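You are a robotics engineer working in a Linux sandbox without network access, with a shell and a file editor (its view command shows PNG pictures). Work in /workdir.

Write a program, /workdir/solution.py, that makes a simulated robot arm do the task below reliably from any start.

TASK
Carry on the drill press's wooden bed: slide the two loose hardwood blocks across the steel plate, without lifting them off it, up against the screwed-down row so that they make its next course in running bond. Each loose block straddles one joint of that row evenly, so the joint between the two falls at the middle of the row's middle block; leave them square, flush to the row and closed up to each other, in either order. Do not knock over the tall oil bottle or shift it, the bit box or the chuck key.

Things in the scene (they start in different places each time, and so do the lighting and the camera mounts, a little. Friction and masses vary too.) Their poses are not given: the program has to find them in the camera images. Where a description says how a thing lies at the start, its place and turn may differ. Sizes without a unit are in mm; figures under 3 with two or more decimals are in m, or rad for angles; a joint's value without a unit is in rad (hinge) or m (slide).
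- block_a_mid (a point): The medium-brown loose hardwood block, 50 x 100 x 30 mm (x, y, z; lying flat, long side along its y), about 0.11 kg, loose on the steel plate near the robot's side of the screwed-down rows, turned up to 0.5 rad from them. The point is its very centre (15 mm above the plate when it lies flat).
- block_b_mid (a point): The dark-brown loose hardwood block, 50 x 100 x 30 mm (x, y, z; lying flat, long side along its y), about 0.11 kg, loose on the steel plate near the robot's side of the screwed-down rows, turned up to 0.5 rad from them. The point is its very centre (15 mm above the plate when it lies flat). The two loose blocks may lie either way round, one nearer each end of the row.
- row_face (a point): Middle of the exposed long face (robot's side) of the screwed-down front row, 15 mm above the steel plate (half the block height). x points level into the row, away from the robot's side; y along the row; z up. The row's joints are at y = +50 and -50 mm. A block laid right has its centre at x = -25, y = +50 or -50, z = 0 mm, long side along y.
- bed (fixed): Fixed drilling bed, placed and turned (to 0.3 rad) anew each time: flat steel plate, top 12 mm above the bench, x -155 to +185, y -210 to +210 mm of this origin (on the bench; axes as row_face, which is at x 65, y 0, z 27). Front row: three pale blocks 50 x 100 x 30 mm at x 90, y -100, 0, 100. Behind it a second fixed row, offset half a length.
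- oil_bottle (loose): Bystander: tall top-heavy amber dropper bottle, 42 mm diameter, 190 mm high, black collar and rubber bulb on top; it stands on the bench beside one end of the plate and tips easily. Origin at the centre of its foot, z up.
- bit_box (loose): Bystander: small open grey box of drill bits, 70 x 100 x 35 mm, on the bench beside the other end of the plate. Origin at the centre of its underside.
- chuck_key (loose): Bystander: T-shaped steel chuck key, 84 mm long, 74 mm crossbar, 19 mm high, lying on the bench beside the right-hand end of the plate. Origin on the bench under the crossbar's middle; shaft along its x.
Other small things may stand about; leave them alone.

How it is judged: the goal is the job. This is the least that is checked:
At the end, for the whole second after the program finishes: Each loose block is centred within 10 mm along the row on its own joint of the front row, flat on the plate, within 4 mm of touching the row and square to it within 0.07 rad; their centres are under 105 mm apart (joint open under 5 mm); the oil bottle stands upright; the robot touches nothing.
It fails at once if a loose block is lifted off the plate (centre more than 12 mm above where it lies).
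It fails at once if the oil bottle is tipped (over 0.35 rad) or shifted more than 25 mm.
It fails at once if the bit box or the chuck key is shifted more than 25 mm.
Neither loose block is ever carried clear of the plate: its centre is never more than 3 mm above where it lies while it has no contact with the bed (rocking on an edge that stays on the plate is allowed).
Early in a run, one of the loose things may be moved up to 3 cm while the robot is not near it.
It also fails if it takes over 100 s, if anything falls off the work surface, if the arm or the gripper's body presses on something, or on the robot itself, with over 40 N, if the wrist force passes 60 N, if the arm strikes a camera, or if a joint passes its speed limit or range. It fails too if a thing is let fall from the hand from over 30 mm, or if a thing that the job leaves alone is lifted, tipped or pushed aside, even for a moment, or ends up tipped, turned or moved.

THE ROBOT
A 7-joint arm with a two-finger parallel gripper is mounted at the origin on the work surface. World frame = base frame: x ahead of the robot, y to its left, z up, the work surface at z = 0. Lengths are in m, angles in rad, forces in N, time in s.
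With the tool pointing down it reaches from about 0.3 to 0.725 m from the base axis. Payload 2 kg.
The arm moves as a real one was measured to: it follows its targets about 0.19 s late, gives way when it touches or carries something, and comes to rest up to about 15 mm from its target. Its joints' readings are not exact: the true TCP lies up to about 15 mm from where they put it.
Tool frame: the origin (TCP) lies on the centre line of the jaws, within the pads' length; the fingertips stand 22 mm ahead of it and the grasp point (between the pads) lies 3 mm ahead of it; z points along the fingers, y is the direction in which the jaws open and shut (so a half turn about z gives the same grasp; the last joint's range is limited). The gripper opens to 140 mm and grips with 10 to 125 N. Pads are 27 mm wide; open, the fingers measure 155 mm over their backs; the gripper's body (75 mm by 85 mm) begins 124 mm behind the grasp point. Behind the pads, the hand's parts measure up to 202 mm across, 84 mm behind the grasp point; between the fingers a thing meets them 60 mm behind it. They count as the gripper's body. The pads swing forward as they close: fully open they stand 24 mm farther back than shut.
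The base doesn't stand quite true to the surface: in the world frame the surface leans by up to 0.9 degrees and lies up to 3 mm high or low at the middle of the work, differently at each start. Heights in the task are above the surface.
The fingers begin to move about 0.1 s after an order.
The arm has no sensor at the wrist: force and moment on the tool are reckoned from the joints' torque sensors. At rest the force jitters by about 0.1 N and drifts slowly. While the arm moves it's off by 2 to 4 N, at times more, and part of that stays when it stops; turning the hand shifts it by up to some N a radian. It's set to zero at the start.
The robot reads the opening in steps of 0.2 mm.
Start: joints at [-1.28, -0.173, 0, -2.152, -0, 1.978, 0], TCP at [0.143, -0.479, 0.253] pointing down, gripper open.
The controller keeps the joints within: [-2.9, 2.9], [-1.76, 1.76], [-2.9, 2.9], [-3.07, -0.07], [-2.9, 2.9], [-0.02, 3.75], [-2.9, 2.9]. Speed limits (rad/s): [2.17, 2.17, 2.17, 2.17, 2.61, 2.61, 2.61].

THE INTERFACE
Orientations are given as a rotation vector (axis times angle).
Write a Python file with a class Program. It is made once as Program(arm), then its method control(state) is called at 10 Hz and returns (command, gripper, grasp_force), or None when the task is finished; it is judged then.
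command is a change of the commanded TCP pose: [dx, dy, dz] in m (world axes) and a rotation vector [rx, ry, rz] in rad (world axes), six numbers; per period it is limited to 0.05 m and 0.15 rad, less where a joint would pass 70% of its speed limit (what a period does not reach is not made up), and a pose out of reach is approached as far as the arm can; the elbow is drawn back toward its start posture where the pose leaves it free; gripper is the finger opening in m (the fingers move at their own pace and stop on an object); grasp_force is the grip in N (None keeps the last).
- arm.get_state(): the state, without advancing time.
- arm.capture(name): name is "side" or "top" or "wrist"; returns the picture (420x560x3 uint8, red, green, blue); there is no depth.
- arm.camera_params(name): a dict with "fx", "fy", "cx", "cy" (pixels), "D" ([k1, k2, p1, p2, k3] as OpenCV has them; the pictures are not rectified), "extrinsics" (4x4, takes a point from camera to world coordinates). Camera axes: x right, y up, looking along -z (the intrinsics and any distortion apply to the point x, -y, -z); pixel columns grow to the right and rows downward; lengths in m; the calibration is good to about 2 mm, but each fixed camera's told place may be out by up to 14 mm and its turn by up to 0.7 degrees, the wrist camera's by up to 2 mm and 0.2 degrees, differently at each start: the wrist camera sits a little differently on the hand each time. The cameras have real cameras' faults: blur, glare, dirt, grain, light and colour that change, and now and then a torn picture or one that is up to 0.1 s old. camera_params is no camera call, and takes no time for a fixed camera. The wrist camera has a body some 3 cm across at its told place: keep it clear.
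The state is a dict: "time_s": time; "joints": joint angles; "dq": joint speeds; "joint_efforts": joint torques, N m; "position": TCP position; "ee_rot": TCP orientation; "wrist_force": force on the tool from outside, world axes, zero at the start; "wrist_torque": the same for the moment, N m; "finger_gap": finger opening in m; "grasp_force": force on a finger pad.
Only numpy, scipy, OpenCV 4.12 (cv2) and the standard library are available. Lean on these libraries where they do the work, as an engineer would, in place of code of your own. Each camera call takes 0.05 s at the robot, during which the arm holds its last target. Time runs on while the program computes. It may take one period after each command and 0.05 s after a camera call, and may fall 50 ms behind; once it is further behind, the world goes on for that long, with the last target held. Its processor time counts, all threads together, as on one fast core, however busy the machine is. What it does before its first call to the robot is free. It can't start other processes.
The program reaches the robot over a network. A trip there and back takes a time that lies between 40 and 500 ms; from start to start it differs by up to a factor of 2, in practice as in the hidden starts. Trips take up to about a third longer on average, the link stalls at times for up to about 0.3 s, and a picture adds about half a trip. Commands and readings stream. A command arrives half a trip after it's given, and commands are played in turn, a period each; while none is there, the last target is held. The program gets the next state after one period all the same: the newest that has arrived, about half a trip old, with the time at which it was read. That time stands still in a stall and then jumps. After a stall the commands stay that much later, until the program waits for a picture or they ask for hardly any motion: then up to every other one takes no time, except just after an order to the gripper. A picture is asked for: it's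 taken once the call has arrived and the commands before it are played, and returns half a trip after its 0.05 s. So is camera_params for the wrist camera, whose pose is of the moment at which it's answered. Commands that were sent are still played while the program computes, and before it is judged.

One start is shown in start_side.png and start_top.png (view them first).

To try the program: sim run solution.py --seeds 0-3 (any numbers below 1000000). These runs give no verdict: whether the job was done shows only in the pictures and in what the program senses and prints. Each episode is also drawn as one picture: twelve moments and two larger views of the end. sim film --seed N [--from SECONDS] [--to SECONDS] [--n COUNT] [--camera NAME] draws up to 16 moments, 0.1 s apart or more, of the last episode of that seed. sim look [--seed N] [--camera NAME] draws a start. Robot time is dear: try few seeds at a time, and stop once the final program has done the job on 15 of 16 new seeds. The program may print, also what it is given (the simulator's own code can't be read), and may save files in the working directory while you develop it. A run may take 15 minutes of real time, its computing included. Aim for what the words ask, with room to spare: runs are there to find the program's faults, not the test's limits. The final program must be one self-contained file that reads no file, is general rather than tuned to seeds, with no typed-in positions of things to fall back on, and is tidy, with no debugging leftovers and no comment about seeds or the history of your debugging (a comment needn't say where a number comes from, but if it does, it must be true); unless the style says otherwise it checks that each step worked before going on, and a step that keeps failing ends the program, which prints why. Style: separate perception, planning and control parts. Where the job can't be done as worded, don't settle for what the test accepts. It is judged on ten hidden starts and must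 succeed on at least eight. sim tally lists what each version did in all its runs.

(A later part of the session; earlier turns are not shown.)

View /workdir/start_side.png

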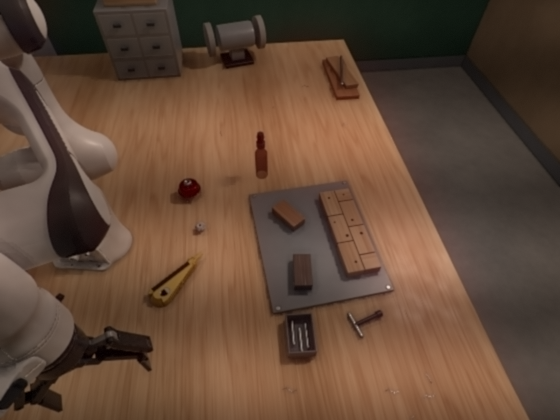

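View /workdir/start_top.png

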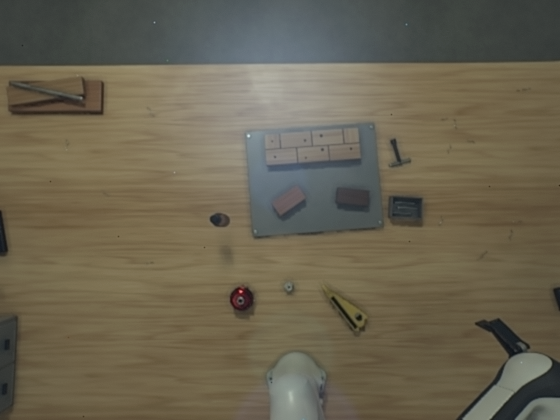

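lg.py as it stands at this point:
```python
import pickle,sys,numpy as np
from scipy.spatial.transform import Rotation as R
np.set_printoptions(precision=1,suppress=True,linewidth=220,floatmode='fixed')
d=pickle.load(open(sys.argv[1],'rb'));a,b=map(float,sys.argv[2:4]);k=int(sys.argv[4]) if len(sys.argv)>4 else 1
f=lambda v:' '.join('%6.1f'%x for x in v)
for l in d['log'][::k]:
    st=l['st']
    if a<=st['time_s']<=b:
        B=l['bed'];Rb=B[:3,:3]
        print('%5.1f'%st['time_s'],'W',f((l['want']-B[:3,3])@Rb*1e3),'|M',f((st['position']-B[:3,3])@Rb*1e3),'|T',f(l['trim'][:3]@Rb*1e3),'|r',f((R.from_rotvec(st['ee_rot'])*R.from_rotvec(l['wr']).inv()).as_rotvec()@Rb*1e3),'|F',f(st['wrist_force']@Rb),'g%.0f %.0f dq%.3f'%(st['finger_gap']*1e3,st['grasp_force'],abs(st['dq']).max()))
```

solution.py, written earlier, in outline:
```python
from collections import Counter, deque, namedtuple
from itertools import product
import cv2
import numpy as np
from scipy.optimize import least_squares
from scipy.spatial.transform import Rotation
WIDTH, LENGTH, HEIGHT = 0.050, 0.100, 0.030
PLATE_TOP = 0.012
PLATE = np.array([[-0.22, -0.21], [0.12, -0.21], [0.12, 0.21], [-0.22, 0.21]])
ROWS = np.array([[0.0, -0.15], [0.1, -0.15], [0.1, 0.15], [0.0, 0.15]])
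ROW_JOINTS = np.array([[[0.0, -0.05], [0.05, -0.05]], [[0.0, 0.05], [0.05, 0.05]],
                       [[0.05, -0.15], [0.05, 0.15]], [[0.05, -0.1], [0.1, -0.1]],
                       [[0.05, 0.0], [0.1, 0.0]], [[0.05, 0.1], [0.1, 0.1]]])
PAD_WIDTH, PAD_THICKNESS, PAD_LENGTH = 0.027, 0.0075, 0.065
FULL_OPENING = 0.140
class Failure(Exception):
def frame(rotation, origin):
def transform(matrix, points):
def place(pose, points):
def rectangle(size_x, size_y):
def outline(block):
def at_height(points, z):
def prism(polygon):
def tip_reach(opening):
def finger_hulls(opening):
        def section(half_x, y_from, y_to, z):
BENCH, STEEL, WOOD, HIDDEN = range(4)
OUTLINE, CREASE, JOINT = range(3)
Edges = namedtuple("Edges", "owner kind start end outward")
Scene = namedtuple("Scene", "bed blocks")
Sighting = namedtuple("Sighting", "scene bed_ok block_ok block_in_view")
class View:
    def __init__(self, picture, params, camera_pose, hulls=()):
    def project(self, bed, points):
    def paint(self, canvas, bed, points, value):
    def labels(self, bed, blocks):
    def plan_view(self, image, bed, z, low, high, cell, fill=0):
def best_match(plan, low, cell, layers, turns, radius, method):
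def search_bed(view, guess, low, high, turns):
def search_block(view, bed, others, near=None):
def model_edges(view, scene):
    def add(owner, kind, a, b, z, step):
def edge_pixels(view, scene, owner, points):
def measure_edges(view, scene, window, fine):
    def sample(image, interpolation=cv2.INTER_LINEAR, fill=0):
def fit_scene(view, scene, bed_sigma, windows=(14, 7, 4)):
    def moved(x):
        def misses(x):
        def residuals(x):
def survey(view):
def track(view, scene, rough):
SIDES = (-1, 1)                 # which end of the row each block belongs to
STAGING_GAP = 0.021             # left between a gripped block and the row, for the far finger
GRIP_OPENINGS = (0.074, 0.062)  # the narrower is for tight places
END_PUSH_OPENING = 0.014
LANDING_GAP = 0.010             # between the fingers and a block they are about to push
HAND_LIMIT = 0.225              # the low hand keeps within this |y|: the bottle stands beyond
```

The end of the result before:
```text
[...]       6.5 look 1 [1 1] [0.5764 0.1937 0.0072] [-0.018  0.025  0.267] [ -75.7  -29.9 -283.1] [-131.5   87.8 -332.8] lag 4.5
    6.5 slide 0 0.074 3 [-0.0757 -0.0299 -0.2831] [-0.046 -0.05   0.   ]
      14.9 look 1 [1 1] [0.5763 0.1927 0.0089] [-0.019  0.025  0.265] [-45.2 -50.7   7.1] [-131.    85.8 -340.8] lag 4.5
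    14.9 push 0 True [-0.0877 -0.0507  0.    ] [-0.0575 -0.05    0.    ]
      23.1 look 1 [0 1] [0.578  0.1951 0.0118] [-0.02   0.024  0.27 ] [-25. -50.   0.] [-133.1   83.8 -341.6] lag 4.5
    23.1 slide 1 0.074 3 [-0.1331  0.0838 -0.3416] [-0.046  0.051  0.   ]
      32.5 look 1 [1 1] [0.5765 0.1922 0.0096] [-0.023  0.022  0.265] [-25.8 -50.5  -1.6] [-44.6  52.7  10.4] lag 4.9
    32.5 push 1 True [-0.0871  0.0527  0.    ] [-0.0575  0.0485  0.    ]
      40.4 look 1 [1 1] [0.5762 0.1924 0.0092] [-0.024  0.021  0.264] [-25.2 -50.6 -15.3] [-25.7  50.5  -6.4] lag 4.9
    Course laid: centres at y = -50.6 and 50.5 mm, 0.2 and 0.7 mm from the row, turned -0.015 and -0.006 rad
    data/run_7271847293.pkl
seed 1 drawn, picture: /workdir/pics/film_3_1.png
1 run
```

```bash
cd /workdir; python3 lg.py data/run_7271847293.pkl 6 22; cat > rv.py <<'E'
import solution as S,pickle,sys,viz,mont,numpy as np
np.set_printoptions(precision=4,suppress=True,linewidth=200)
o=[]
for f in sys.argv[1:]:
  d=pickle.load(open(f,'rb'))
  for a,sc,rough,t in d['views']:
    v=S.View(*a);g=S.track(v,S.Scene(*sc),rough);o.append(viz.draw(S,v,g.scene))
    print('%.1f'%t,int(g.bed_ok),np.array(g.block_ok,int),g.scene.bed[:3,3],*[(b*1e3).round(1) for b in g.scene.blocks])
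mont.mont(o,'m.png',2 if len(o)<7 else 3,.9 if len(o)<7 else .6)
E
python3 rv.py data/run_7271847293.pkl
```

View /workdir/m.png

View /workdir/pics/film_3_1.png

```text
  6.1 W  -73.4  -30.7   73.4 |M  -77.7  -28.3   74.9 |T    3.1    2.1    2.7 |r   13.0   14.2    2.1 |F   -1.1    0.2    0.4 g84 0 dq0.140
  6.2 W  -73.4  -30.7   73.4 |M  -77.5  -28.2   73.6 |T    3.1    2.1    2.7 |r   12.2   14.3    0.3 |F   -1.5    0.2    0.5 g84 0 dq0.134
  6.3 W  -76.0  -34.8   73.0 |M  -79.8  -33.6   77.5 |T    4.3    1.1    2.9 |r   10.0   11.4    2.3 |F   -2.0    0.7    0.7 g84 0 dq0.128
  6.7 W  -75.8  -31.6   64.7 |M  -79.5  -34.0   76.8 |T    5.0    0.5    3.0 |r    3.8    8.1    6.7 |F   -1.8    0.9    0.8 g84 0 dq0.012
  6.8 W  -75.7  -29.9   60.3 |M  -79.5  -34.1   76.8 |T    5.5    0.3    2.8 |r    3.0    6.2    8.5 |F   -1.7    0.8    0.4 g84 0 dq0.011
  6.9 W  -75.7  -29.9   60.3 |M  -78.8  -34.2   76.9 |T    5.6    0.2    2.7 |r    2.6    4.2    7.2 |F   -1.8    0.7    0.4 g74 0 dq0.069
  7.0 W  -75.7  -29.9   60.3 |M  -77.3  -33.3   75.7 |T    5.1    0.1    2.4 |r    2.6    0.6    3.7 |F   -1.0    0.1    1.4 g74 0 dq0.116
  7.1 W  -75.7  -29.9   60.3 |M  -76.1  -31.0   71.8 |T    4.9   -0.7    2.4 |r    4.1   -0.4    0.3 |F   -1.4   -0.6    0.9 g74 0 dq0.130
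  7.2 W  -75.7  -29.9   60.3 |M  -76.0  -28.7   66.7 |T    5.0   -1.3    1.9 |r    5.7    2.0   -1.6 |F   -1.6   -0.5    0.6 g74 0 dq0.108
  7.3 W  -75.7  -29.9   60.3 |M  -76.2  -28.0   63.8 |T    5.3   -1.7    1.9 |r    6.1    4.4   -2.1 |F   -1.5   -0.3    0.3 g74 0 dq0.084
  7.4 W  -75.7  -29.9   58.6 |M  -76.6  -28.6   62.6 |T    5.7   -1.5    1.4 |r    5.1    6.0   -2.7 |F   -1.3   -0.3    0.9 g74 0 dq0.090
  7.5 W  -75.7  -29.9   54.3 |M  -76.5  -29.5   62.4 |T    5.8   -1.1    1.0 |r    3.7    6.0   -3.8 |F   -1.9    0.5    1.1 g74 0 dq0.090
  7.6 W  -75.7  -29.9   48.3 |M  -76.1  -30.3   62.3 |T    5.6   -0.8    0.8 |r    2.3    4.9   -4.7 |F   -1.8    0.6    0.8 g74 0 dq0.089
  7.7 W  -75.7  -29.9   41.9 |M  -75.5  -30.7   62.3 |T    5.3   -0.7    0.5 |r    1.0    3.0   -4.9 |F   -1.7    0.2    0.7 g74 0 dq0.085
  7.8 W  -75.7  -29.9   36.0 |M  -74.6  -30.8   61.9 |T    4.9   -0.7    0.4 |r    0.2    0.8   -4.7 |F   -1.8    0.1    1.4 g74 0 dq0.086
  7.9 W  -75.7  -29.9   31.6 |M  -73.9  -30.4   59.6 |T    4.6   -0.8    0.8 |r    0.1   -1.2   -4.0 |F   -1.4   -0.4    1.5 g74 0 dq0.099
  8.0 W  -75.7  -29.9   29.9 |M  -73.8  -29.8   53.8 |T    4.4   -0.9    1.0 |r    1.1   -1.6   -3.3 |F   -0.6   -0.7    2.0 g74 0 dq0.144
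  8.1 W  -75.7  -29.9   29.9 |M  -74.4  -29.3   47.0 |T    4.3   -1.1    1.0 |r    2.4   -0.5   -3.1 |F   -0.6   -0.4    1.9 g74 0 dq0.152
  8.2 W  -75.7  -29.9   29.9 |M  -75.0  -29.1   40.2 |T    4.4   -1.2    1.0 |r    3.2    1.1   -2.8 |F   -0.4    0.4    1.3 g74 0 dq0.129
  8.3 W  -75.7  -29.9   29.9 |M  -75.3  -29.2   36.3 |T    4.5   -1.3    0.7 |r    3.5    2.2   -2.7 |F   -1.3    0.2    1.0 g74 0 dq0.096
  8.4 W  -75.7  -29.9   29.9 |M  -75.5  -29.4   31.9 |T    4.4   -1.3    0.6 |r    3.3    3.7   -3.0 |F   -1.1    0.2    1.1 g74 0 dq0.065
  8.5 W  -75.7  -29.9   29.9 |M  -75.3  -29.6   31.1 |T    4.3   -1.3   -1.6 |r    2.3    3.4   -2.9 |F   -1.3   -0.0    1.4 g74 0 dq0.061
  8.6 W  -75.7  -29.9   29.9 |M  -74.9  -29.7   31.1 |T    4.0   -1.3   -2.5 |r    1.0    2.2   -2.5 |F   -1.5    0.3    1.6 g74 0 dq0.060
  8.7 W  -75.7  -29.9   29.9 |M  -74.6  -29.8   31.0 |T    3.8   -1.3   -3.1 |r   -0.2    1.3   -2.1 |F   -1.7    0.1    1.3 g74 0 dq0.058
  8.8 W  -75.7  -29.9   29.9 |M  -74.3  -29.9   31.0 |T    3.5   -1.2   -3.4 |r   -1.2    0.3   -1.8 |F   -1.7    0.5    1.0 g62 0 dq0.055
  8.9 W  -74.7  -31.0   29.9 |M  -73.4  -30.0   31.8 |T    3.0   -1.2   -3.3 |r   -2.3   -3.3  -11.1 |F   -1.6    0.7    1.3 g48 42 dq0.050
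  9.0 W  -72.0  -33.9   29.9 |M  -73.4  -30.1   31.2 |T    2.6   -1.1   -3.5 |r   -3.3   -3.6  -36.7 |F   -2.7    1.0    4.6 g48 42 dq0.045
  9.1 W  -68.0  -38.2   29.9 |M  -73.4  -30.1   31.1 |T    2.7   -1.5   -3.6 |r   -4.1   -3.7  -74.0 |F   -2.9    0.8    6.6 g48 42 dq0.043
  9.2 W  -63.3  -43.3   29.9 |M  -73.4  -30.1   31.1 |T    2.6   -1.7   -3.7 |r   -4.8   -3.8 -118.2 |F   -2.7    1.0    6.6 g48 42 dq0.036
  9.3 W  -58.4  -48.6   29.9 |M  -73.3  -30.2   31.2 |T    2.5   -1.8   -3.7 |r   -5.3   -4.2 -163.5 |F   -2.6    1.7    6.7 g48 42 dq0.074
  9.4 W  -53.7  -53.7   29.9 |M  -72.8  -31.3   31.3 |T    2.4   -1.9   -3.7 |r   -5.6   -5.7 -192.0 |F   -2.0    2.2    2.9 g48 42 dq0.281
  9.5 W  -49.7  -57.9   29.9 |M  -72.0  -35.2   31.3 |T    2.8   -1.5   -3.7 |r   -6.7   -6.6 -196.3 |F   -1.5    1.7    2.4 g48 42 dq0.442
  9.6 W  -47.0  -60.9   29.9 |M  -69.2  -40.1   31.3 |T    3.1   -0.8   -3.7 |r   -7.7   -8.7 -182.5 |F   -1.6    2.3    2.8 g48 42 dq0.516
  9.7 W  -46.0  -62.0   29.9 |M  -65.1  -44.9   31.3 |T    3.6   -0.5   -3.6 |r   -7.8  -11.5 -153.0 |F   -0.9    2.1    3.1 g48 42 dq0.526
  9.8 W  -46.0  -61.6   29.9 |M  -59.7  -50.3   31.4 |T    3.6   -0.4   -3.6 |r   -7.4  -15.5 -112.5 |F   -2.9    1.6    3.6 g48 42 dq0.477
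  9.9 W  -46.0  -60.5   29.9 |M  -55.0  -54.4   31.5 |T    3.6   -0.6   -3.5 |r   -7.1  -18.9  -83.5 |F   -2.3    1.5    3.0 g48 42 dq0.394
 10.0 W  -46.0  -58.9   29.9 |M  -49.9  -58.6   31.5 |T    3.6   -0.9   -3.5 |r   -7.0  -20.9  -53.4 |F   -1.9    1.2    2.6 g48 42 dq0.245
 10.1 W  -46.0  -57.0   29.9 |M  -47.4  -60.3   31.5 |T    3.4   -0.9   -3.5 |r   -7.3  -19.3  -38.3 |F   -1.6    1.0    3.4 g48 42 dq0.122
 10.2 W  -46.0  -55.0   29.9 |M  -46.4  -60.7   31.5 |T    3.6   -0.7   -3.5 |r   -7.4  -15.9  -29.0 |F   -1.2    0.6    3.6 g48 42 dq0.077
 10.3 W  -46.0  -53.1   29.9 |M  -46.0  -60.8   31.4 |T    3.6   -0.6   -3.5 |r   -7.3  -13.3  -23.4 |F   -0.9    0.6    3.2 g48 42 dq0.061
 10.4 W  -46.0  -51.5   29.9 |M  -45.8  -60.8   31.3 |T    3.6   -0.6   -3.6 |r   -7.4  -10.2  -19.2 |F   -0.9    0.3    3.4 g48 42 dq0.042
 10.5 W  -46.0  -50.4   29.9 |M  -45.6  -60.7   31.3 |T    3.4   -0.6   -3.6 |r   -7.3   -7.9  -17.5 |F   -0.5   -0.5    3.5 g48 42 dq0.028
 10.6 W  -46.0  -50.0   29.9 |M  -45.3  -60.0   31.3 |T    3.2   -0.3   -3.6 |r   -7.3   -7.0  -14.5 |F   -0.3   -1.0    3.2 g48 42 dq0.022
 10.7 W  -46.0  -50.0   29.9 |M  -44.8  -58.8   31.3 |T    2.9    0.2   -3.6 |r   -7.4   -6.6  -10.3 |F   -0.2   -1.4    3.2 g48 42 dq0.032
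 10.8 W  -46.0  -50.0   29.9 |M  -44.4  -57.3   31.3 |T    2.6    0.7   -3.6 |r   -7.8   -6.4   -5.7 |F    0.2   -1.9    3.2 g48 42 dq0.038
 10.9 W  -46.0  -50.0   29.9 |M  -44.3  -56.4   31.3 |T    2.3    1.4   -3.6 |r   -8.1   -6.1   -3.0 |F    1.1   -2.0    3.4 g48 42 dq0.036
 11.0 W  -46.0  -50.0   29.9 |M  -44.1  -55.6   31.3 |T    2.1    2.1   -3.6 |r   -8.5   -5.5   -0.7 |F    0.9   -1.8    3.0 g48 42 dq0.029
 11.1 W  -46.0  -50.0   29.9 |M  -44.1  -55.3   31.3 |T    1.8    3.0   -3.6 |r   -8.1   -5.1   -0.3 |F    1.2   -1.8    3.1 g48 42 dq0.025
 11.2 W  -46.0  -50.0   29.9 |M  -44.2  -55.0   31.3 |T    1.5    3.7   -3.6 |r   -7.3   -4.6   -0.2 |F    1.2   -2.0    3.1 g48 42 dq0.023
 11.3 W  -46.0  -50.0   29.9 |M  -44.2  -54.7   31.3 |T    1.3    4.3   -3.6 |r   -6.4   -4.2   -0.0 |F    1.2   -2.1    2.8 g48 42 dq0.024
 11.4 W  -46.0  -50.0   29.9 |M  -44.3  -54.3   31.3 |T    1.1    4.8   -3.6 |r   -5.8   -3.8    0.3 |F    1.7   -2.1    3.2 g48 42 dq0.026
 11.5 W  -46.0  -50.0   29.9 |M  -44.5  -53.5   31.3 |T    0.9    5.1   -3.6 |r   -5.0   -3.1    0.7 |F    1.7   -2.5    3.2 g48 42 dq0.028
 11.6 W  -46.0  -50.0   29.9 |M  -44.6  -52.8   31.3 |T    0.7    5.3   -3.6 |r   -4.6   -2.5    0.9 |F    1.6   -2.1    3.3 g48 42 dq0.028
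 11.7 W  -46.0  -50.0   29.9 |M  -44.7  -52.2   31.3 |T    0.6    5.5   -3.7 |r   -4.2   -2.0    0.9 |F    1.5   -2.5    3.1 g48 42 dq0.026
 11.8 W  -46.0  -50.0   29.9 |M  -44.8  -51.9   31.3 |T    0.4    5.8   -3.7 |r   -3.9   -1.8    0.7 |F    1.2   -2.6    3.1 g48 42 dq0.023
 11.9 W  -46.0  -50.0   29.9 |M  -44.8  -51.7   31.3 |T    0.2    6.0   -3.7 |r   -3.6   -1.7    0.3 |F    1.2   -2.5    3.3 g48 42 dq0.020
 12.0 W  -46.0  -50.0   29.9 |M  -44.8  -51.7   31.3 |T   -0.0    6.3   -3.7 |r   -3.2   -1.6    0.2 |F    1.2   -2.9    3.5 g48 42 dq0.018
 12.1 W  -46.0  -50.0   29.9 |M  -44.8  -51.7   31.3 |T   -0.2    6.6   -3.7 |r   -2.9   -1.6   -0.0 |F    1.2   -3.0    3.4 g48 42 dq0.018
 12.2 W  -46.0  -50.0   29.9 |M  -44.8  -51.6   31.3 |T   -0.4    6.8   -3.7 |r   -2.5   -1.6   -0.2 |F    1.2   -2.7    3.5 g48 42 dq0.017
 12.3 W  -46.0  -50.0   29.9 |M  -44.7  -51.4   31.3 |T   -0.5    6.9   -3.7 |r   -2.2   -1.6   -0.2 |F    1.2   -2.8    3.7 g48 42 dq0.018
 12.4 W  -46.0  -50.0   29.9 |M  -44.7  -51.3   31.3 |T   -0.7    7.1   -3.6 |r   -2.0   -1.5   -0.3 |F    1.2   -3.1    3.7 g48 42 dq0.018
 12.5 W  -46.0  -50.0   29.9 |M  -44.7  -51.0   31.3 |T   -0.9    7.2   -3.6 |r   -1.7   -1.5   -0.1 |F    1.1   -2.8    4.0 g48 42 dq0.017
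 12.6 W  -46.0  -50.0   29.9 |M  -44.7  -50.8   31.3 |T   -0.9    7.2   -3.6 |r   -1.4   -1.4   -0.1 |F    1.0   -2.7    4.4 g48 42 dq0.017
 12.7 W  -46.0  -50.0   29.9 |M  -44.7  -50.7   31.3 |T   -0.9    7.2   -3.6 |r   -1.3   -1.4   -0.1 |F    0.9   -2.5    4.7 g48 42 dq0.015
 12.8 W  -46.0  -50.0   29.9 |M  -44.7  -50.6   31.3 |T   -0.9    7.2   -3.6 |r   -1.1   -1.4   -0.1 |F    0.9   -2.6    4.5 g48 42 dq0.014
 12.9 W  -46.0  -50.0   29.9 |M  -45.2  -50.0   30.8 |T   -0.9    7.2   -3.6 |r    0.6    0.4   -0.6 |F    1.4   -1.6    0.5 g58 0 dq0.068
 13.0 W  -46.0  -50.0   33.4 |M  -46.4  -48.1   28.9 |T   -0.8    6.5   -0.9 |r    3.8    4.6   -0.6 |F    1.7   -1.2    0.5 g64 0 dq0.045
 13.1 W  -46.0  -50.0   42.1 |M  -47.7  -46.1   26.3 |T   -0.2    5.4   -0.6 |r    5.8    9.3    0.1 |F    1.2   -0.9    0.6 g64 0 dq0.026
 13.2 W  -46.0  -50.0   53.5 |M  -48.2  -45.6   25.3 |T    0.3    4.5   -0.0 |r    6.2   11.0    0.2 |F    0.8   -0.9    1.1 g64 0 dq0.012
 13.3 W  -46.0  -50.0   64.8 |M  -48.1  -45.8   25.3 |T    0.6    3.9    0.3 |r    6.0   10.9    0.1 |F    0.9   -0.7    0.8 g64 0 dq0.014
 13.4 W  -46.0  -50.0   73.5 |M  -47.2  -46.4   26.6 |T    0.5    3.8    0.1 |r    5.5   10.7   -0.0 |F    0.3   -0.6   -0.2 g64 0 dq0.074
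 13.5 W  -46.0  -50.0   77.0 |M  -45.9  -47.3   30.7 |T    0.0    3.8   -0.3 |r    4.6   10.5   -0.3 |F    0.5    0.5   -0.6 g64 0 dq0.157
 13.6 W  -45.2  -46.3   79.3 |M  -44.3  -48.4   38.6 |T   -0.7    3.8   -0.4 |r    3.2    9.4   -0.6 |F    0.7   -0.4   -1.8 g64 0 dq0.223
 13.7 W  -43.1  -37.0   85.0 |M  -42.8  -49.5   51.2 |T   -1.5    3.8   -0.3 |r    1.4    6.6   -0.9 |F    0.8    0.5   -1.8 g64 0 dq0.232
 13.8 W  -40.5  -25.0   92.5 |M  -42.0  -49.9   62.5 |T   -2.1    3.8   -0.0 |r    0.3    2.9   -1.0 |F    1.7    0.2   -1.6 g64 0 dq0.178
 13.9 W  -37.9  -13.0  100.0 |M  -42.2  -49.6   69.6 |T   -2.6    3.7    0.2 |r   -0.3    0.1   -0.6 |F    0.6    0.6   -1.6 g74 0 dq0.117
 14.0 W  -35.8   -3.7  105.7 |M  -42.7  -46.5   74.4 |T   -2.8    2.5   -0.0 |r   -0.0   -0.9    3.7 |F    0.9   -0.6   -1.3 g103 0 dq0.078
 14.1 W  -35.0    0.0  108.0 |M  -42.9  -41.3   77.1 |T   -2.6    2.5    1.4 |r    0.9    0.1   11.1 |F    0.5   -0.5   -0.8 g124 0 dq0.135
 14.2 W  -35.0    0.0  108.0 |M  -41.6  -29.8   83.1 |T   -2.6    2.5    1.4 |r    2.2    1.4   21.0 |F    1.3   -0.6   -0.9 g140 0 dq0.178
 14.3 W  -35.0    0.0  108.0 |M  -39.5  -17.9   90.2 |T   -2.6    2.5    1.4 |r    2.4    1.2   25.0 |F    0.2   -0.1   -0.7 g140 0 dq0.182
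 14.4 W  -35.0    0.0  108.0 |M  -37.5   -7.6   97.0 |T   -2.6    2.5    1.4 |r    2.3   -0.1   26.2 |F   -0.1    0.8   -0.6 g140 0 dq0.148
 14.5 W  -35.0    0.0  108.0 |M  -36.1   -1.7  101.8 |T   -2.6    2.5    1.4 |r    1.9   -1.4   25.7 |F    0.3    1.0   -1.1 g140 0 dq0.072
 14.6 W  -35.0    0.0  108.0 |M  -35.6   -0.3  103.6 |T   -2.6    2.5    1.4 |r    1.8   -1.7   25.0 |F    0.5    0.7   -1.2 g140 0 dq0.024
 14.7 W  -36.9   -1.4  104.7 |M  -35.4    0.3  102.0 |T   -2.2    2.7    3.0 |r    1.7   -0.9   24.6 |F    0.7    0.4   -1.5 g140 0 dq0.014
 15.1 W  -43.0   -7.3  100.2 |M  -35.7    0.1  101.9 |T   -2.0    2.9    4.0 |r    2.1    0.1   23.9 |F    0.6    0.4   -1.3 g140 0 dq0.001
 15.2 W  -51.4  -15.5   93.9 |M  -35.7    0.0  101.9 |T   -2.5    2.4    4.2 |r    2.3    0.0   24.2 |F    0.6    0.4   -1.1 g140 0 dq0.001
 15.3 W  -61.2  -25.0   86.7 |M  -35.8   -0.3  101.9 |T   -2.9    2.0    4.2 |r    2.5    0.2   22.4 |F    0.5    0.9   -1.6 g122 0 dq0.028
 15.4 W  -70.9  -34.4   79.5 |M  -35.9   -2.1  101.7 |T   -3.6    2.0    3.9 |r    2.1    0.8   18.4 |F    1.0    1.3   -0.4 g95 0 dq0.045
 15.5 W  -79.4  -42.7   73.2 |M  -38.8   -6.4   99.5 |T   -4.2    2.3    4.2 |r    0.7    6.2   12.2 |F    1.8    1.5    0.0 g70 0 dq0.136
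 15.6 W  -85.4  -48.5   68.7 |M  -46.1  -12.9   94.7 |T   -4.2    2.3    4.2 |r   -1.4   17.3    2.6 |F    1.3    1.3   -0.3 g47 0 dq0.268
 15.7 W  -87.7  -50.7   67.0 |M  -54.6  -21.0   88.4 |T   -4.2    2.3    4.2 |r   -2.9   24.4   -9.3 |F    0.6    1.0    0.1 g24 0 dq0.372
 15.8 W  -87.7  -50.7   67.0 |M  -65.2  -31.2   80.4 |T   -4.2    2.3    4.2 |r   -3.7   28.7  -17.4 |F    1.3    1.4   -0.7 g1 0 dq0.384
 15.9 W  -87.7  -50.7   67.0 |M  -74.4  -39.8   73.9 |T   -4.5    2.4    4.7 |r   -3.9   29.8  -20.8 |F    0.3    1.9   -0.7 g0 0 dq0.360
 16.0 W  -87.7  -50.7   67.0 |M  -83.0  -47.0   68.6 |T   -4.8    2.2    4.9 |r   -3.7   30.3  -22.7 |F   -0.3    0.4    0.5 g0 0 dq0.264
 16.1 W  -87.7  -50.7   67.0 |M  -87.9  -50.4   66.3 |T   -4.5    2.2    4.9 |r   -3.5   30.1  -23.4 |F   -0.3   -0.6    0.4 g0 0 dq0.158
 16.2 W  -87.7  -50.7   65.1 |M  -90.2  -51.3   65.8 |T   -3.5    2.4    5.0 |r   -3.4   28.1  -22.4 |F    0.0    0.1    0.3 g0 0 dq0.092
 16.3 W  -87.7  -50.7   60.3 |M  -90.3  -51.3   66.4 |T   -2.8    2.6    4.9 |r   -3.2   21.0  -17.8 |F    0.5    0.7    0.2 g0 0 dq0.098
 16.4 W  -87.7  -50.7   53.6 |M  -90.4  -51.2   67.2 |T   -2.5    2.7    4.8 |r   -2.9   12.5  -11.7 |F    0.3    0.2    0.0 g0 0 dq0.084
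 16.5 W  -87.7  -50.7   46.4 |M  -90.5  -51.0   67.5 |T   -2.3    2.6    4.6 |r   -2.5    6.9   -7.5 |F   -0.1    0.1   -0.1 g0 0 dq0.072
 16.6 W  -87.7  -50.7   39.7 |M  -90.5  -50.9   67.0 |T   -2.1    2.5    4.7 |r   -2.2    3.2   -5.0 |F    0.1    0.3    0.5 g0 0 dq0.079
 16.7 W  -87.7  -50.7   34.9 |M  -90.8  -50.8   65.6 |T   -1.5    2.5    4.8 |r   -1.9    0.8   -4.1 |F   -0.1    0.0    1.3 g0 0 dq0.099
 16.8 W  -87.7  -50.7   33.0 |M  -91.8  -50.5   62.4 |T   -0.5    2.5    4.8 |r   -1.3   -1.9   -3.2 |F   -0.4    0.0    1.6 g0 0 dq0.141
 16.9 W  -87.7  -50.7   33.0 |M  -92.8  -50.2   57.0 |T    0.5    2.4    5.0 |r   -0.7   -4.0   -2.2 |F   -0.0   -0.0    1.0 g0 0 dq0.171
 17.0 W  -87.7  -50.7   33.0 |M  -93.4  -49.9   50.6 |T    1.5    2.2    4.9 |r   -0.1   -4.3   -1.1 |F   -0.5    0.1    1.2 g0 0 dq0.162
 17.1 W  -87.7  -50.7   33.0 |M  -93.5  -49.7   45.4 |T    2.3    1.9    4.7 |r    0.3   -3.8   -0.2 |F   -0.2    0.1    0.8 g0 0 dq0.119
 17.2 W  -87.7  -50.7   33.0 |M  -93.4  -49.6   39.7 |T    3.0    1.7    4.8 |r    0.5   -1.7    0.5 |F    0.2    1.2    1.0 g0 0 dq0.070
 17.3 W  -87.7  -50.7   33.0 |M  -93.6  -49.6   37.7 |T    3.8    1.6    3.8 |r    0.5   -0.4    0.5 |F    0.4    0.9    0.9 g0 0 dq0.026
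 17.4 W  -87.7  -50.7   33.0 |M  -93.7  -49.7   37.3 |T    4.7    1.5    2.7 |r    0.6   -0.1    0.3 |F    0.3    1.1    1.1 g0 0 dq0.003
 17.5 W  -87.7  -50.7   33.0 |M  -93.5  -49.9   37.3 |T    5.6    1.5    1.9 |r    0.6   -0.7    0.1 |F    0.5    0.8    1.1 g0 0 dq0.006
 17.6 W  -87.7  -50.7   33.0 |M  -93.2  -50.1   37.4 |T    6.4    1.4    1.4 |r    0.6   -1.5   -0.0 |F    0.2    1.2    0.9 g0 0 dq0.010
 17.7 W  -87.7  -50.7   33.0 |M  -92.8  -50.2   37.4 |T    7.0    1.3    1.0 |r    0.6   -2.5   -0.1 |F    0.1    1.3    0.7 g0 0 dq0.012
 17.8 W  -87.7  -50.7   33.0 |M  -92.3  -50.3   37.0 |T    7.4    1.3    0.6 |r    0.6   -3.0   -0.2 |F   -0.1    1.4    0.9 g0 0 dq0.026
 17.9 W  -87.3  -50.7   33.0 |M  -91.8  -50.4   36.5 |T    7.4    1.2    0.1 |r    0.6   -2.8   -0.1 |F    0.0    1.5    1.2 g0 0 dq0.034
 18.0 W  -86.1  -50.7   33.0 |M  -90.9  -50.4   35.5 |T    7.4    1.2   -0.1 |r    0.6   -2.0   -0.2 |F   -0.4    1.4    0.9 g0 0 dq0.036
 18.1 W  -84.3  -50.7   33.0 |M  -90.2  -50.4   34.9 |T    7.4    1.2   -0.3 |r    0.7   -1.6   -0.2 |F   -0.2    1.3    1.1 g0 0 dq0.032
 18.2 W  -82.0  -50.7   33.0 |M  -89.6  -50.5   34.5 |T    7.4    1.1   -0.3 |r    0.7   -1.2   -0.3 |F   -0.3    0.8    1.2 g0 0 dq0.027
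 18.3 W  -79.2  -50.7   33.0 |M  -89.0  -50.5   34.0 |T    7.4    1.1   -0.4 |r    0.6   -0.9   -0.3 |F   -0.4    0.6    1.1 g0 0 dq0.026
 18.4 W  -76.2  -50.7   33.0 |M  -88.0  -50.6   33.7 |T    7.4    1.1   -0.4 |r    0.6   -1.1   -0.3 |F   -1.0    0.7    1.1 g0 0 dq0.037
 18.5 W  -73.0  -50.6   33.0 |M  -86.4  -50.6   33.6 |T    7.4    1.1   -0.5 |r    0.6   -2.1   -0.3 |F   -1.1    0.7    0.9 g0 0 dq0.053
 18.6 W  -69.7  -50.4   33.0 |M  -84.3  -50.6   33.6 |T    7.4    1.1   -0.7 |r    0.6   -3.6   -0.4 |F   -0.9    0.7    0.3 g0 0 dq0.069
 18.7 W  -66.5  -50.3   33.0 |M  -81.2  -50.7   33.7 |T    7.4    1.1   -0.8 |r    0.5   -5.8   -0.4 |F   -0.7   -0.0    0.2 g0 0 dq0.085
 18.8 W  -63.4  -50.2   33.0 |M  -78.1  -50.8   33.7 |T    7.4    1.1   -0.9 |r    0.5   -7.8   -0.4 |F   -0.4    0.1   -0.3 g0 0 dq0.096
 18.9 W  -60.7  -50.1   33.0 |M  -74.4  -50.9   33.4 |T    7.4    1.2   -0.9 |r    0.4  -10.1   -0.5 |F   -1.1   -0.6    0.6 g-0 0 dq0.099
 19.0 W  -58.4  -50.0   33.0 |M  -70.7  -50.9   33.2 |T    7.4    1.3   -0.8 |r    0.3  -12.4   -0.5 |F   -1.1   -0.8    0.4 g-0 0 dq0.108
 19.1 W  -56.5  -50.0   33.0 |M  -66.7  -51.0   33.0 |T    7.4    1.5   -0.8 |r    0.3  -14.9   -0.6 |F   -1.3   -0.7    0.2 g-0 0 dq0.115
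 19.2 W  -55.4  -50.0   33.0 |M  -63.1  -51.1   32.7 |T    7.4    1.7   -0.7 |r    0.2  -16.8   -0.6 |F   -1.2   -0.5    0.5 g-0 0 dq0.118
 19.3 W  -54.9  -50.0   33.0 |M  -59.9  -51.2   32.4 |T    7.4    1.9   -0.5 |r    0.1  -16.4   -0.6 |F   -0.3   -0.7    0.3 g-0 0 dq0.122
 19.4 W  -54.9  -50.0   33.0 |M  -58.2  -51.3   32.1 |T    7.4    2.1   -0.3 |r    0.0  -11.3   -0.6 |F   -1.9   -0.8    1.6 g-0 1 dq0.124
 19.5 W  -54.9  -50.0   33.0 |M  -58.1  -51.3   32.1 |T    7.4    2.3   -0.2 |r   -0.0   -5.5   -0.7 |F   -2.5   -0.9    1.7 g-0 1 dq0.103
 19.6 W  -54.9  -50.0   33.0 |M  -58.1  -51.4   32.2 |T    7.4    2.5   -0.1 |r   -0.1    1.0   -0.8 |F   -2.7   -0.9    1.3 g-0 1 dq0.079
 19.7 W  -54.9  -50.0   33.0 |M  -58.1  -51.5   32.2 |T    7.4    2.7   -0.1 |r   -0.1    4.8   -0.8 |F   -3.0   -1.0    1.4 g-0 1 dq0.053
 19.8 W  -54.9  -50.0   33.0 |M  -58.0  -51.5   32.3 |T    7.4    2.9    0.0 |r   -0.1    7.2   -0.8 |F   -3.2   -0.9    1.4 g-0 1 dq0.017
 19.9 W  -56.7  -50.0   33.0 |M  -58.0  -51.5   32.3 |T    7.4    3.2    0.2 |r   -0.2    7.6   -0.8 |F   -3.3   -1.2    1.1 g-0 1 dq0.001
 20.0 W  -60.8  -50.0   33.0 |M  -58.0  -51.6   32.3 |T    7.4    3.4    0.3 |r   -0.2    7.5   -0.9 |F   -3.2   -0.9    1.2 g-0 1 dq0.000
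 20.1 W  -65.7  -50.0   33.0 |M  -58.0  -51.5   32.3 |T    7.4    3.6    0.4 |r   -0.1    7.5   -0.8 |F   -3.2   -1.1    1.3 g-0 1 dq0.001
 20.2 W  -69.8  -50.0   33.0 |M  -58.0  -51.5   32.3 |T    7.4    3.8    0.5 |r   -0.2    7.5   -0.8 |F   -3.4   -1.1    1.1 g-0 1 dq0.001
 20.3 W  -71.5  -50.0   33.0 |M  -58.0  -51.5   32.3 |T    7.4    4.1    0.6 |r   -0.2    7.5   -0.8 |F   -3.3   -1.0    1.3 g-0 1 dq0.001
 20.4 W  -71.5  -50.0   33.0 |M  -58.1  -51.5   32.2 |T    7.4    4.3    0.7 |r   -0.2    7.7   -0.8 |F   -2.5   -1.1    2.0 g-0 1 dq0.001
 20.5 W  -71.5  -50.0   33.0 |M  -58.8  -51.5   31.7 |T    7.4    4.5    1.0 |r   -0.1    8.9   -0.8 |F    0.1   -0.9    0.2 g-0 0 dq0.021
 20.6 W  -71.5  -50.0   36.6 |M  -60.2  -51.2   30.6 |T    7.2    4.6    1.0 |r    0.0   11.0   -0.4 |F    0.8   -1.4    0.4 g-0 0 dq0.041
 20.7 W  -71.5  -50.0   45.7 |M  -61.4  -51.1   29.5 |T    5.8    4.7    2.0 |r    0.1   12.1   -0.2 |F    0.7   -1.7    1.0 g-0 0 dq0.047
 20.8 W  -71.5  -50.0   57.5 |M  -62.6  -50.7   28.4 |T    3.9    4.7    3.1 |r    0.3   12.2    0.3 |F    0.7   -1.8    1.0 g-0 0 dq0.027
 20.9 W  -71.5  -50.0   69.3 |M  -62.9  -50.6   28.7 |T    2.1    4.8    3.8 |r    0.3   11.4    0.5 |F    0.5   -1.7    0.4 g-0 0 dq0.026
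 21.0 W  -71.5  -50.0   78.4 |M  -62.3  -50.5   30.7 |T    0.8    4.8    3.6 |r    0.3    8.1    0.7 |F    0.6   -1.2   -0.6 g-0 0 dq0.072
 21.1 W  -71.5  -50.0   82.0 |M  -60.2  -50.5   36.3 |T   -0.9    4.9    2.6 |r    0.2   -1.4    0.8 |F   -0.0   -1.4   -1.5 g-0 0 dq0.157
 21.2 W  -72.9  -46.8   81.8 |M  -58.7  -50.6   46.9 |T   -3.0    5.0    2.0 |r   -0.1  -11.3    8.7 |F    1.2   -1.1   -1.9 g-0 0 dq0.244
 21.3 W  -76.7  -38.2   81.2 |M  -59.0  -50.7   58.5 |T   -5.0    5.2    2.0 |r   -0.7  -15.8   30.4 |F    1.0    0.6   -0.9 g-0 0 dq0.275
 21.4 W  -82.4  -25.2   80.4 |M  -60.3  -50.8   71.7 |T   -6.4    5.3    2.4 |r   -1.5  -19.8   62.9 |F    0.8    0.5    0.4 g-0 0 dq0.237
 21.5 W  -89.4   -9.2   79.4 |M  -62.5  -50.6   79.6 |T   -7.0    5.4    2.9 |r   -2.2  -21.1  103.5 |F    0.7    0.6    0.3 g10 0 dq0.154
 21.6 W  -97.2    8.7   78.3 |M  -66.2  -48.6   81.9 |T   -6.8    4.7    2.8 |r   -1.1  -18.8  149.6 |F    1.4   -0.6    0.7 g35 0 dq0.108
 21.7 W -105.3   27.1   77.1 |M  -71.4  -42.8   80.4 |T   -6.5    4.6    2.9 |r    1.4  -13.1  186.2 |F    1.0   -1.2    0.6 g60 0 dq0.313
 21.8 W -113.1   45.0   76.0 |M  -77.5  -32.7   78.0 |T   -6.5    4.6    2.9 |r    3.3   -5.9  209.9 |F    1.7   -1.4    0.7 g82 0 dq0.525
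 21.9 W -120.1   61.0   74.9 |M  -85.5  -15.5   76.0 |T   -6.5    4.6    2.9 |r    4.9    2.0  214.8 |F   -0.3   -1.1    0.1 g84 0 dq0.702
4.3 1 [1 1] [0.5764 0.1867 0.0118] [ -73.4  -30.7 -265.5] [-131.2   86.  -340.5]
6.5 1 [1 1] [0.5764 0.1937 0.0072] [ -75.7  -29.9 -283.1] [-131.5   87.8 -332.8]
14.9 1 [1 1] [0.5763 0.1927 0.0089] [-45.2 -50.7   7.1] [-131.    85.8 -340.8]
23.1 1 [0 1] [0.578  0.1951 0.0118] [-25. -50.   0.] [-133.1   83.8 -341.6]
32.5 1 [1 1] [0.5765 0.1922 0.0096] [-25.8 -50.5  -1.6] [-44.6  52.7  10.4]
40.4 1 [1 1] [0.5762 0.1924 0.0092] [-25.2 -50.6 -15.3] [-25.7  50.5  -6.4]
```

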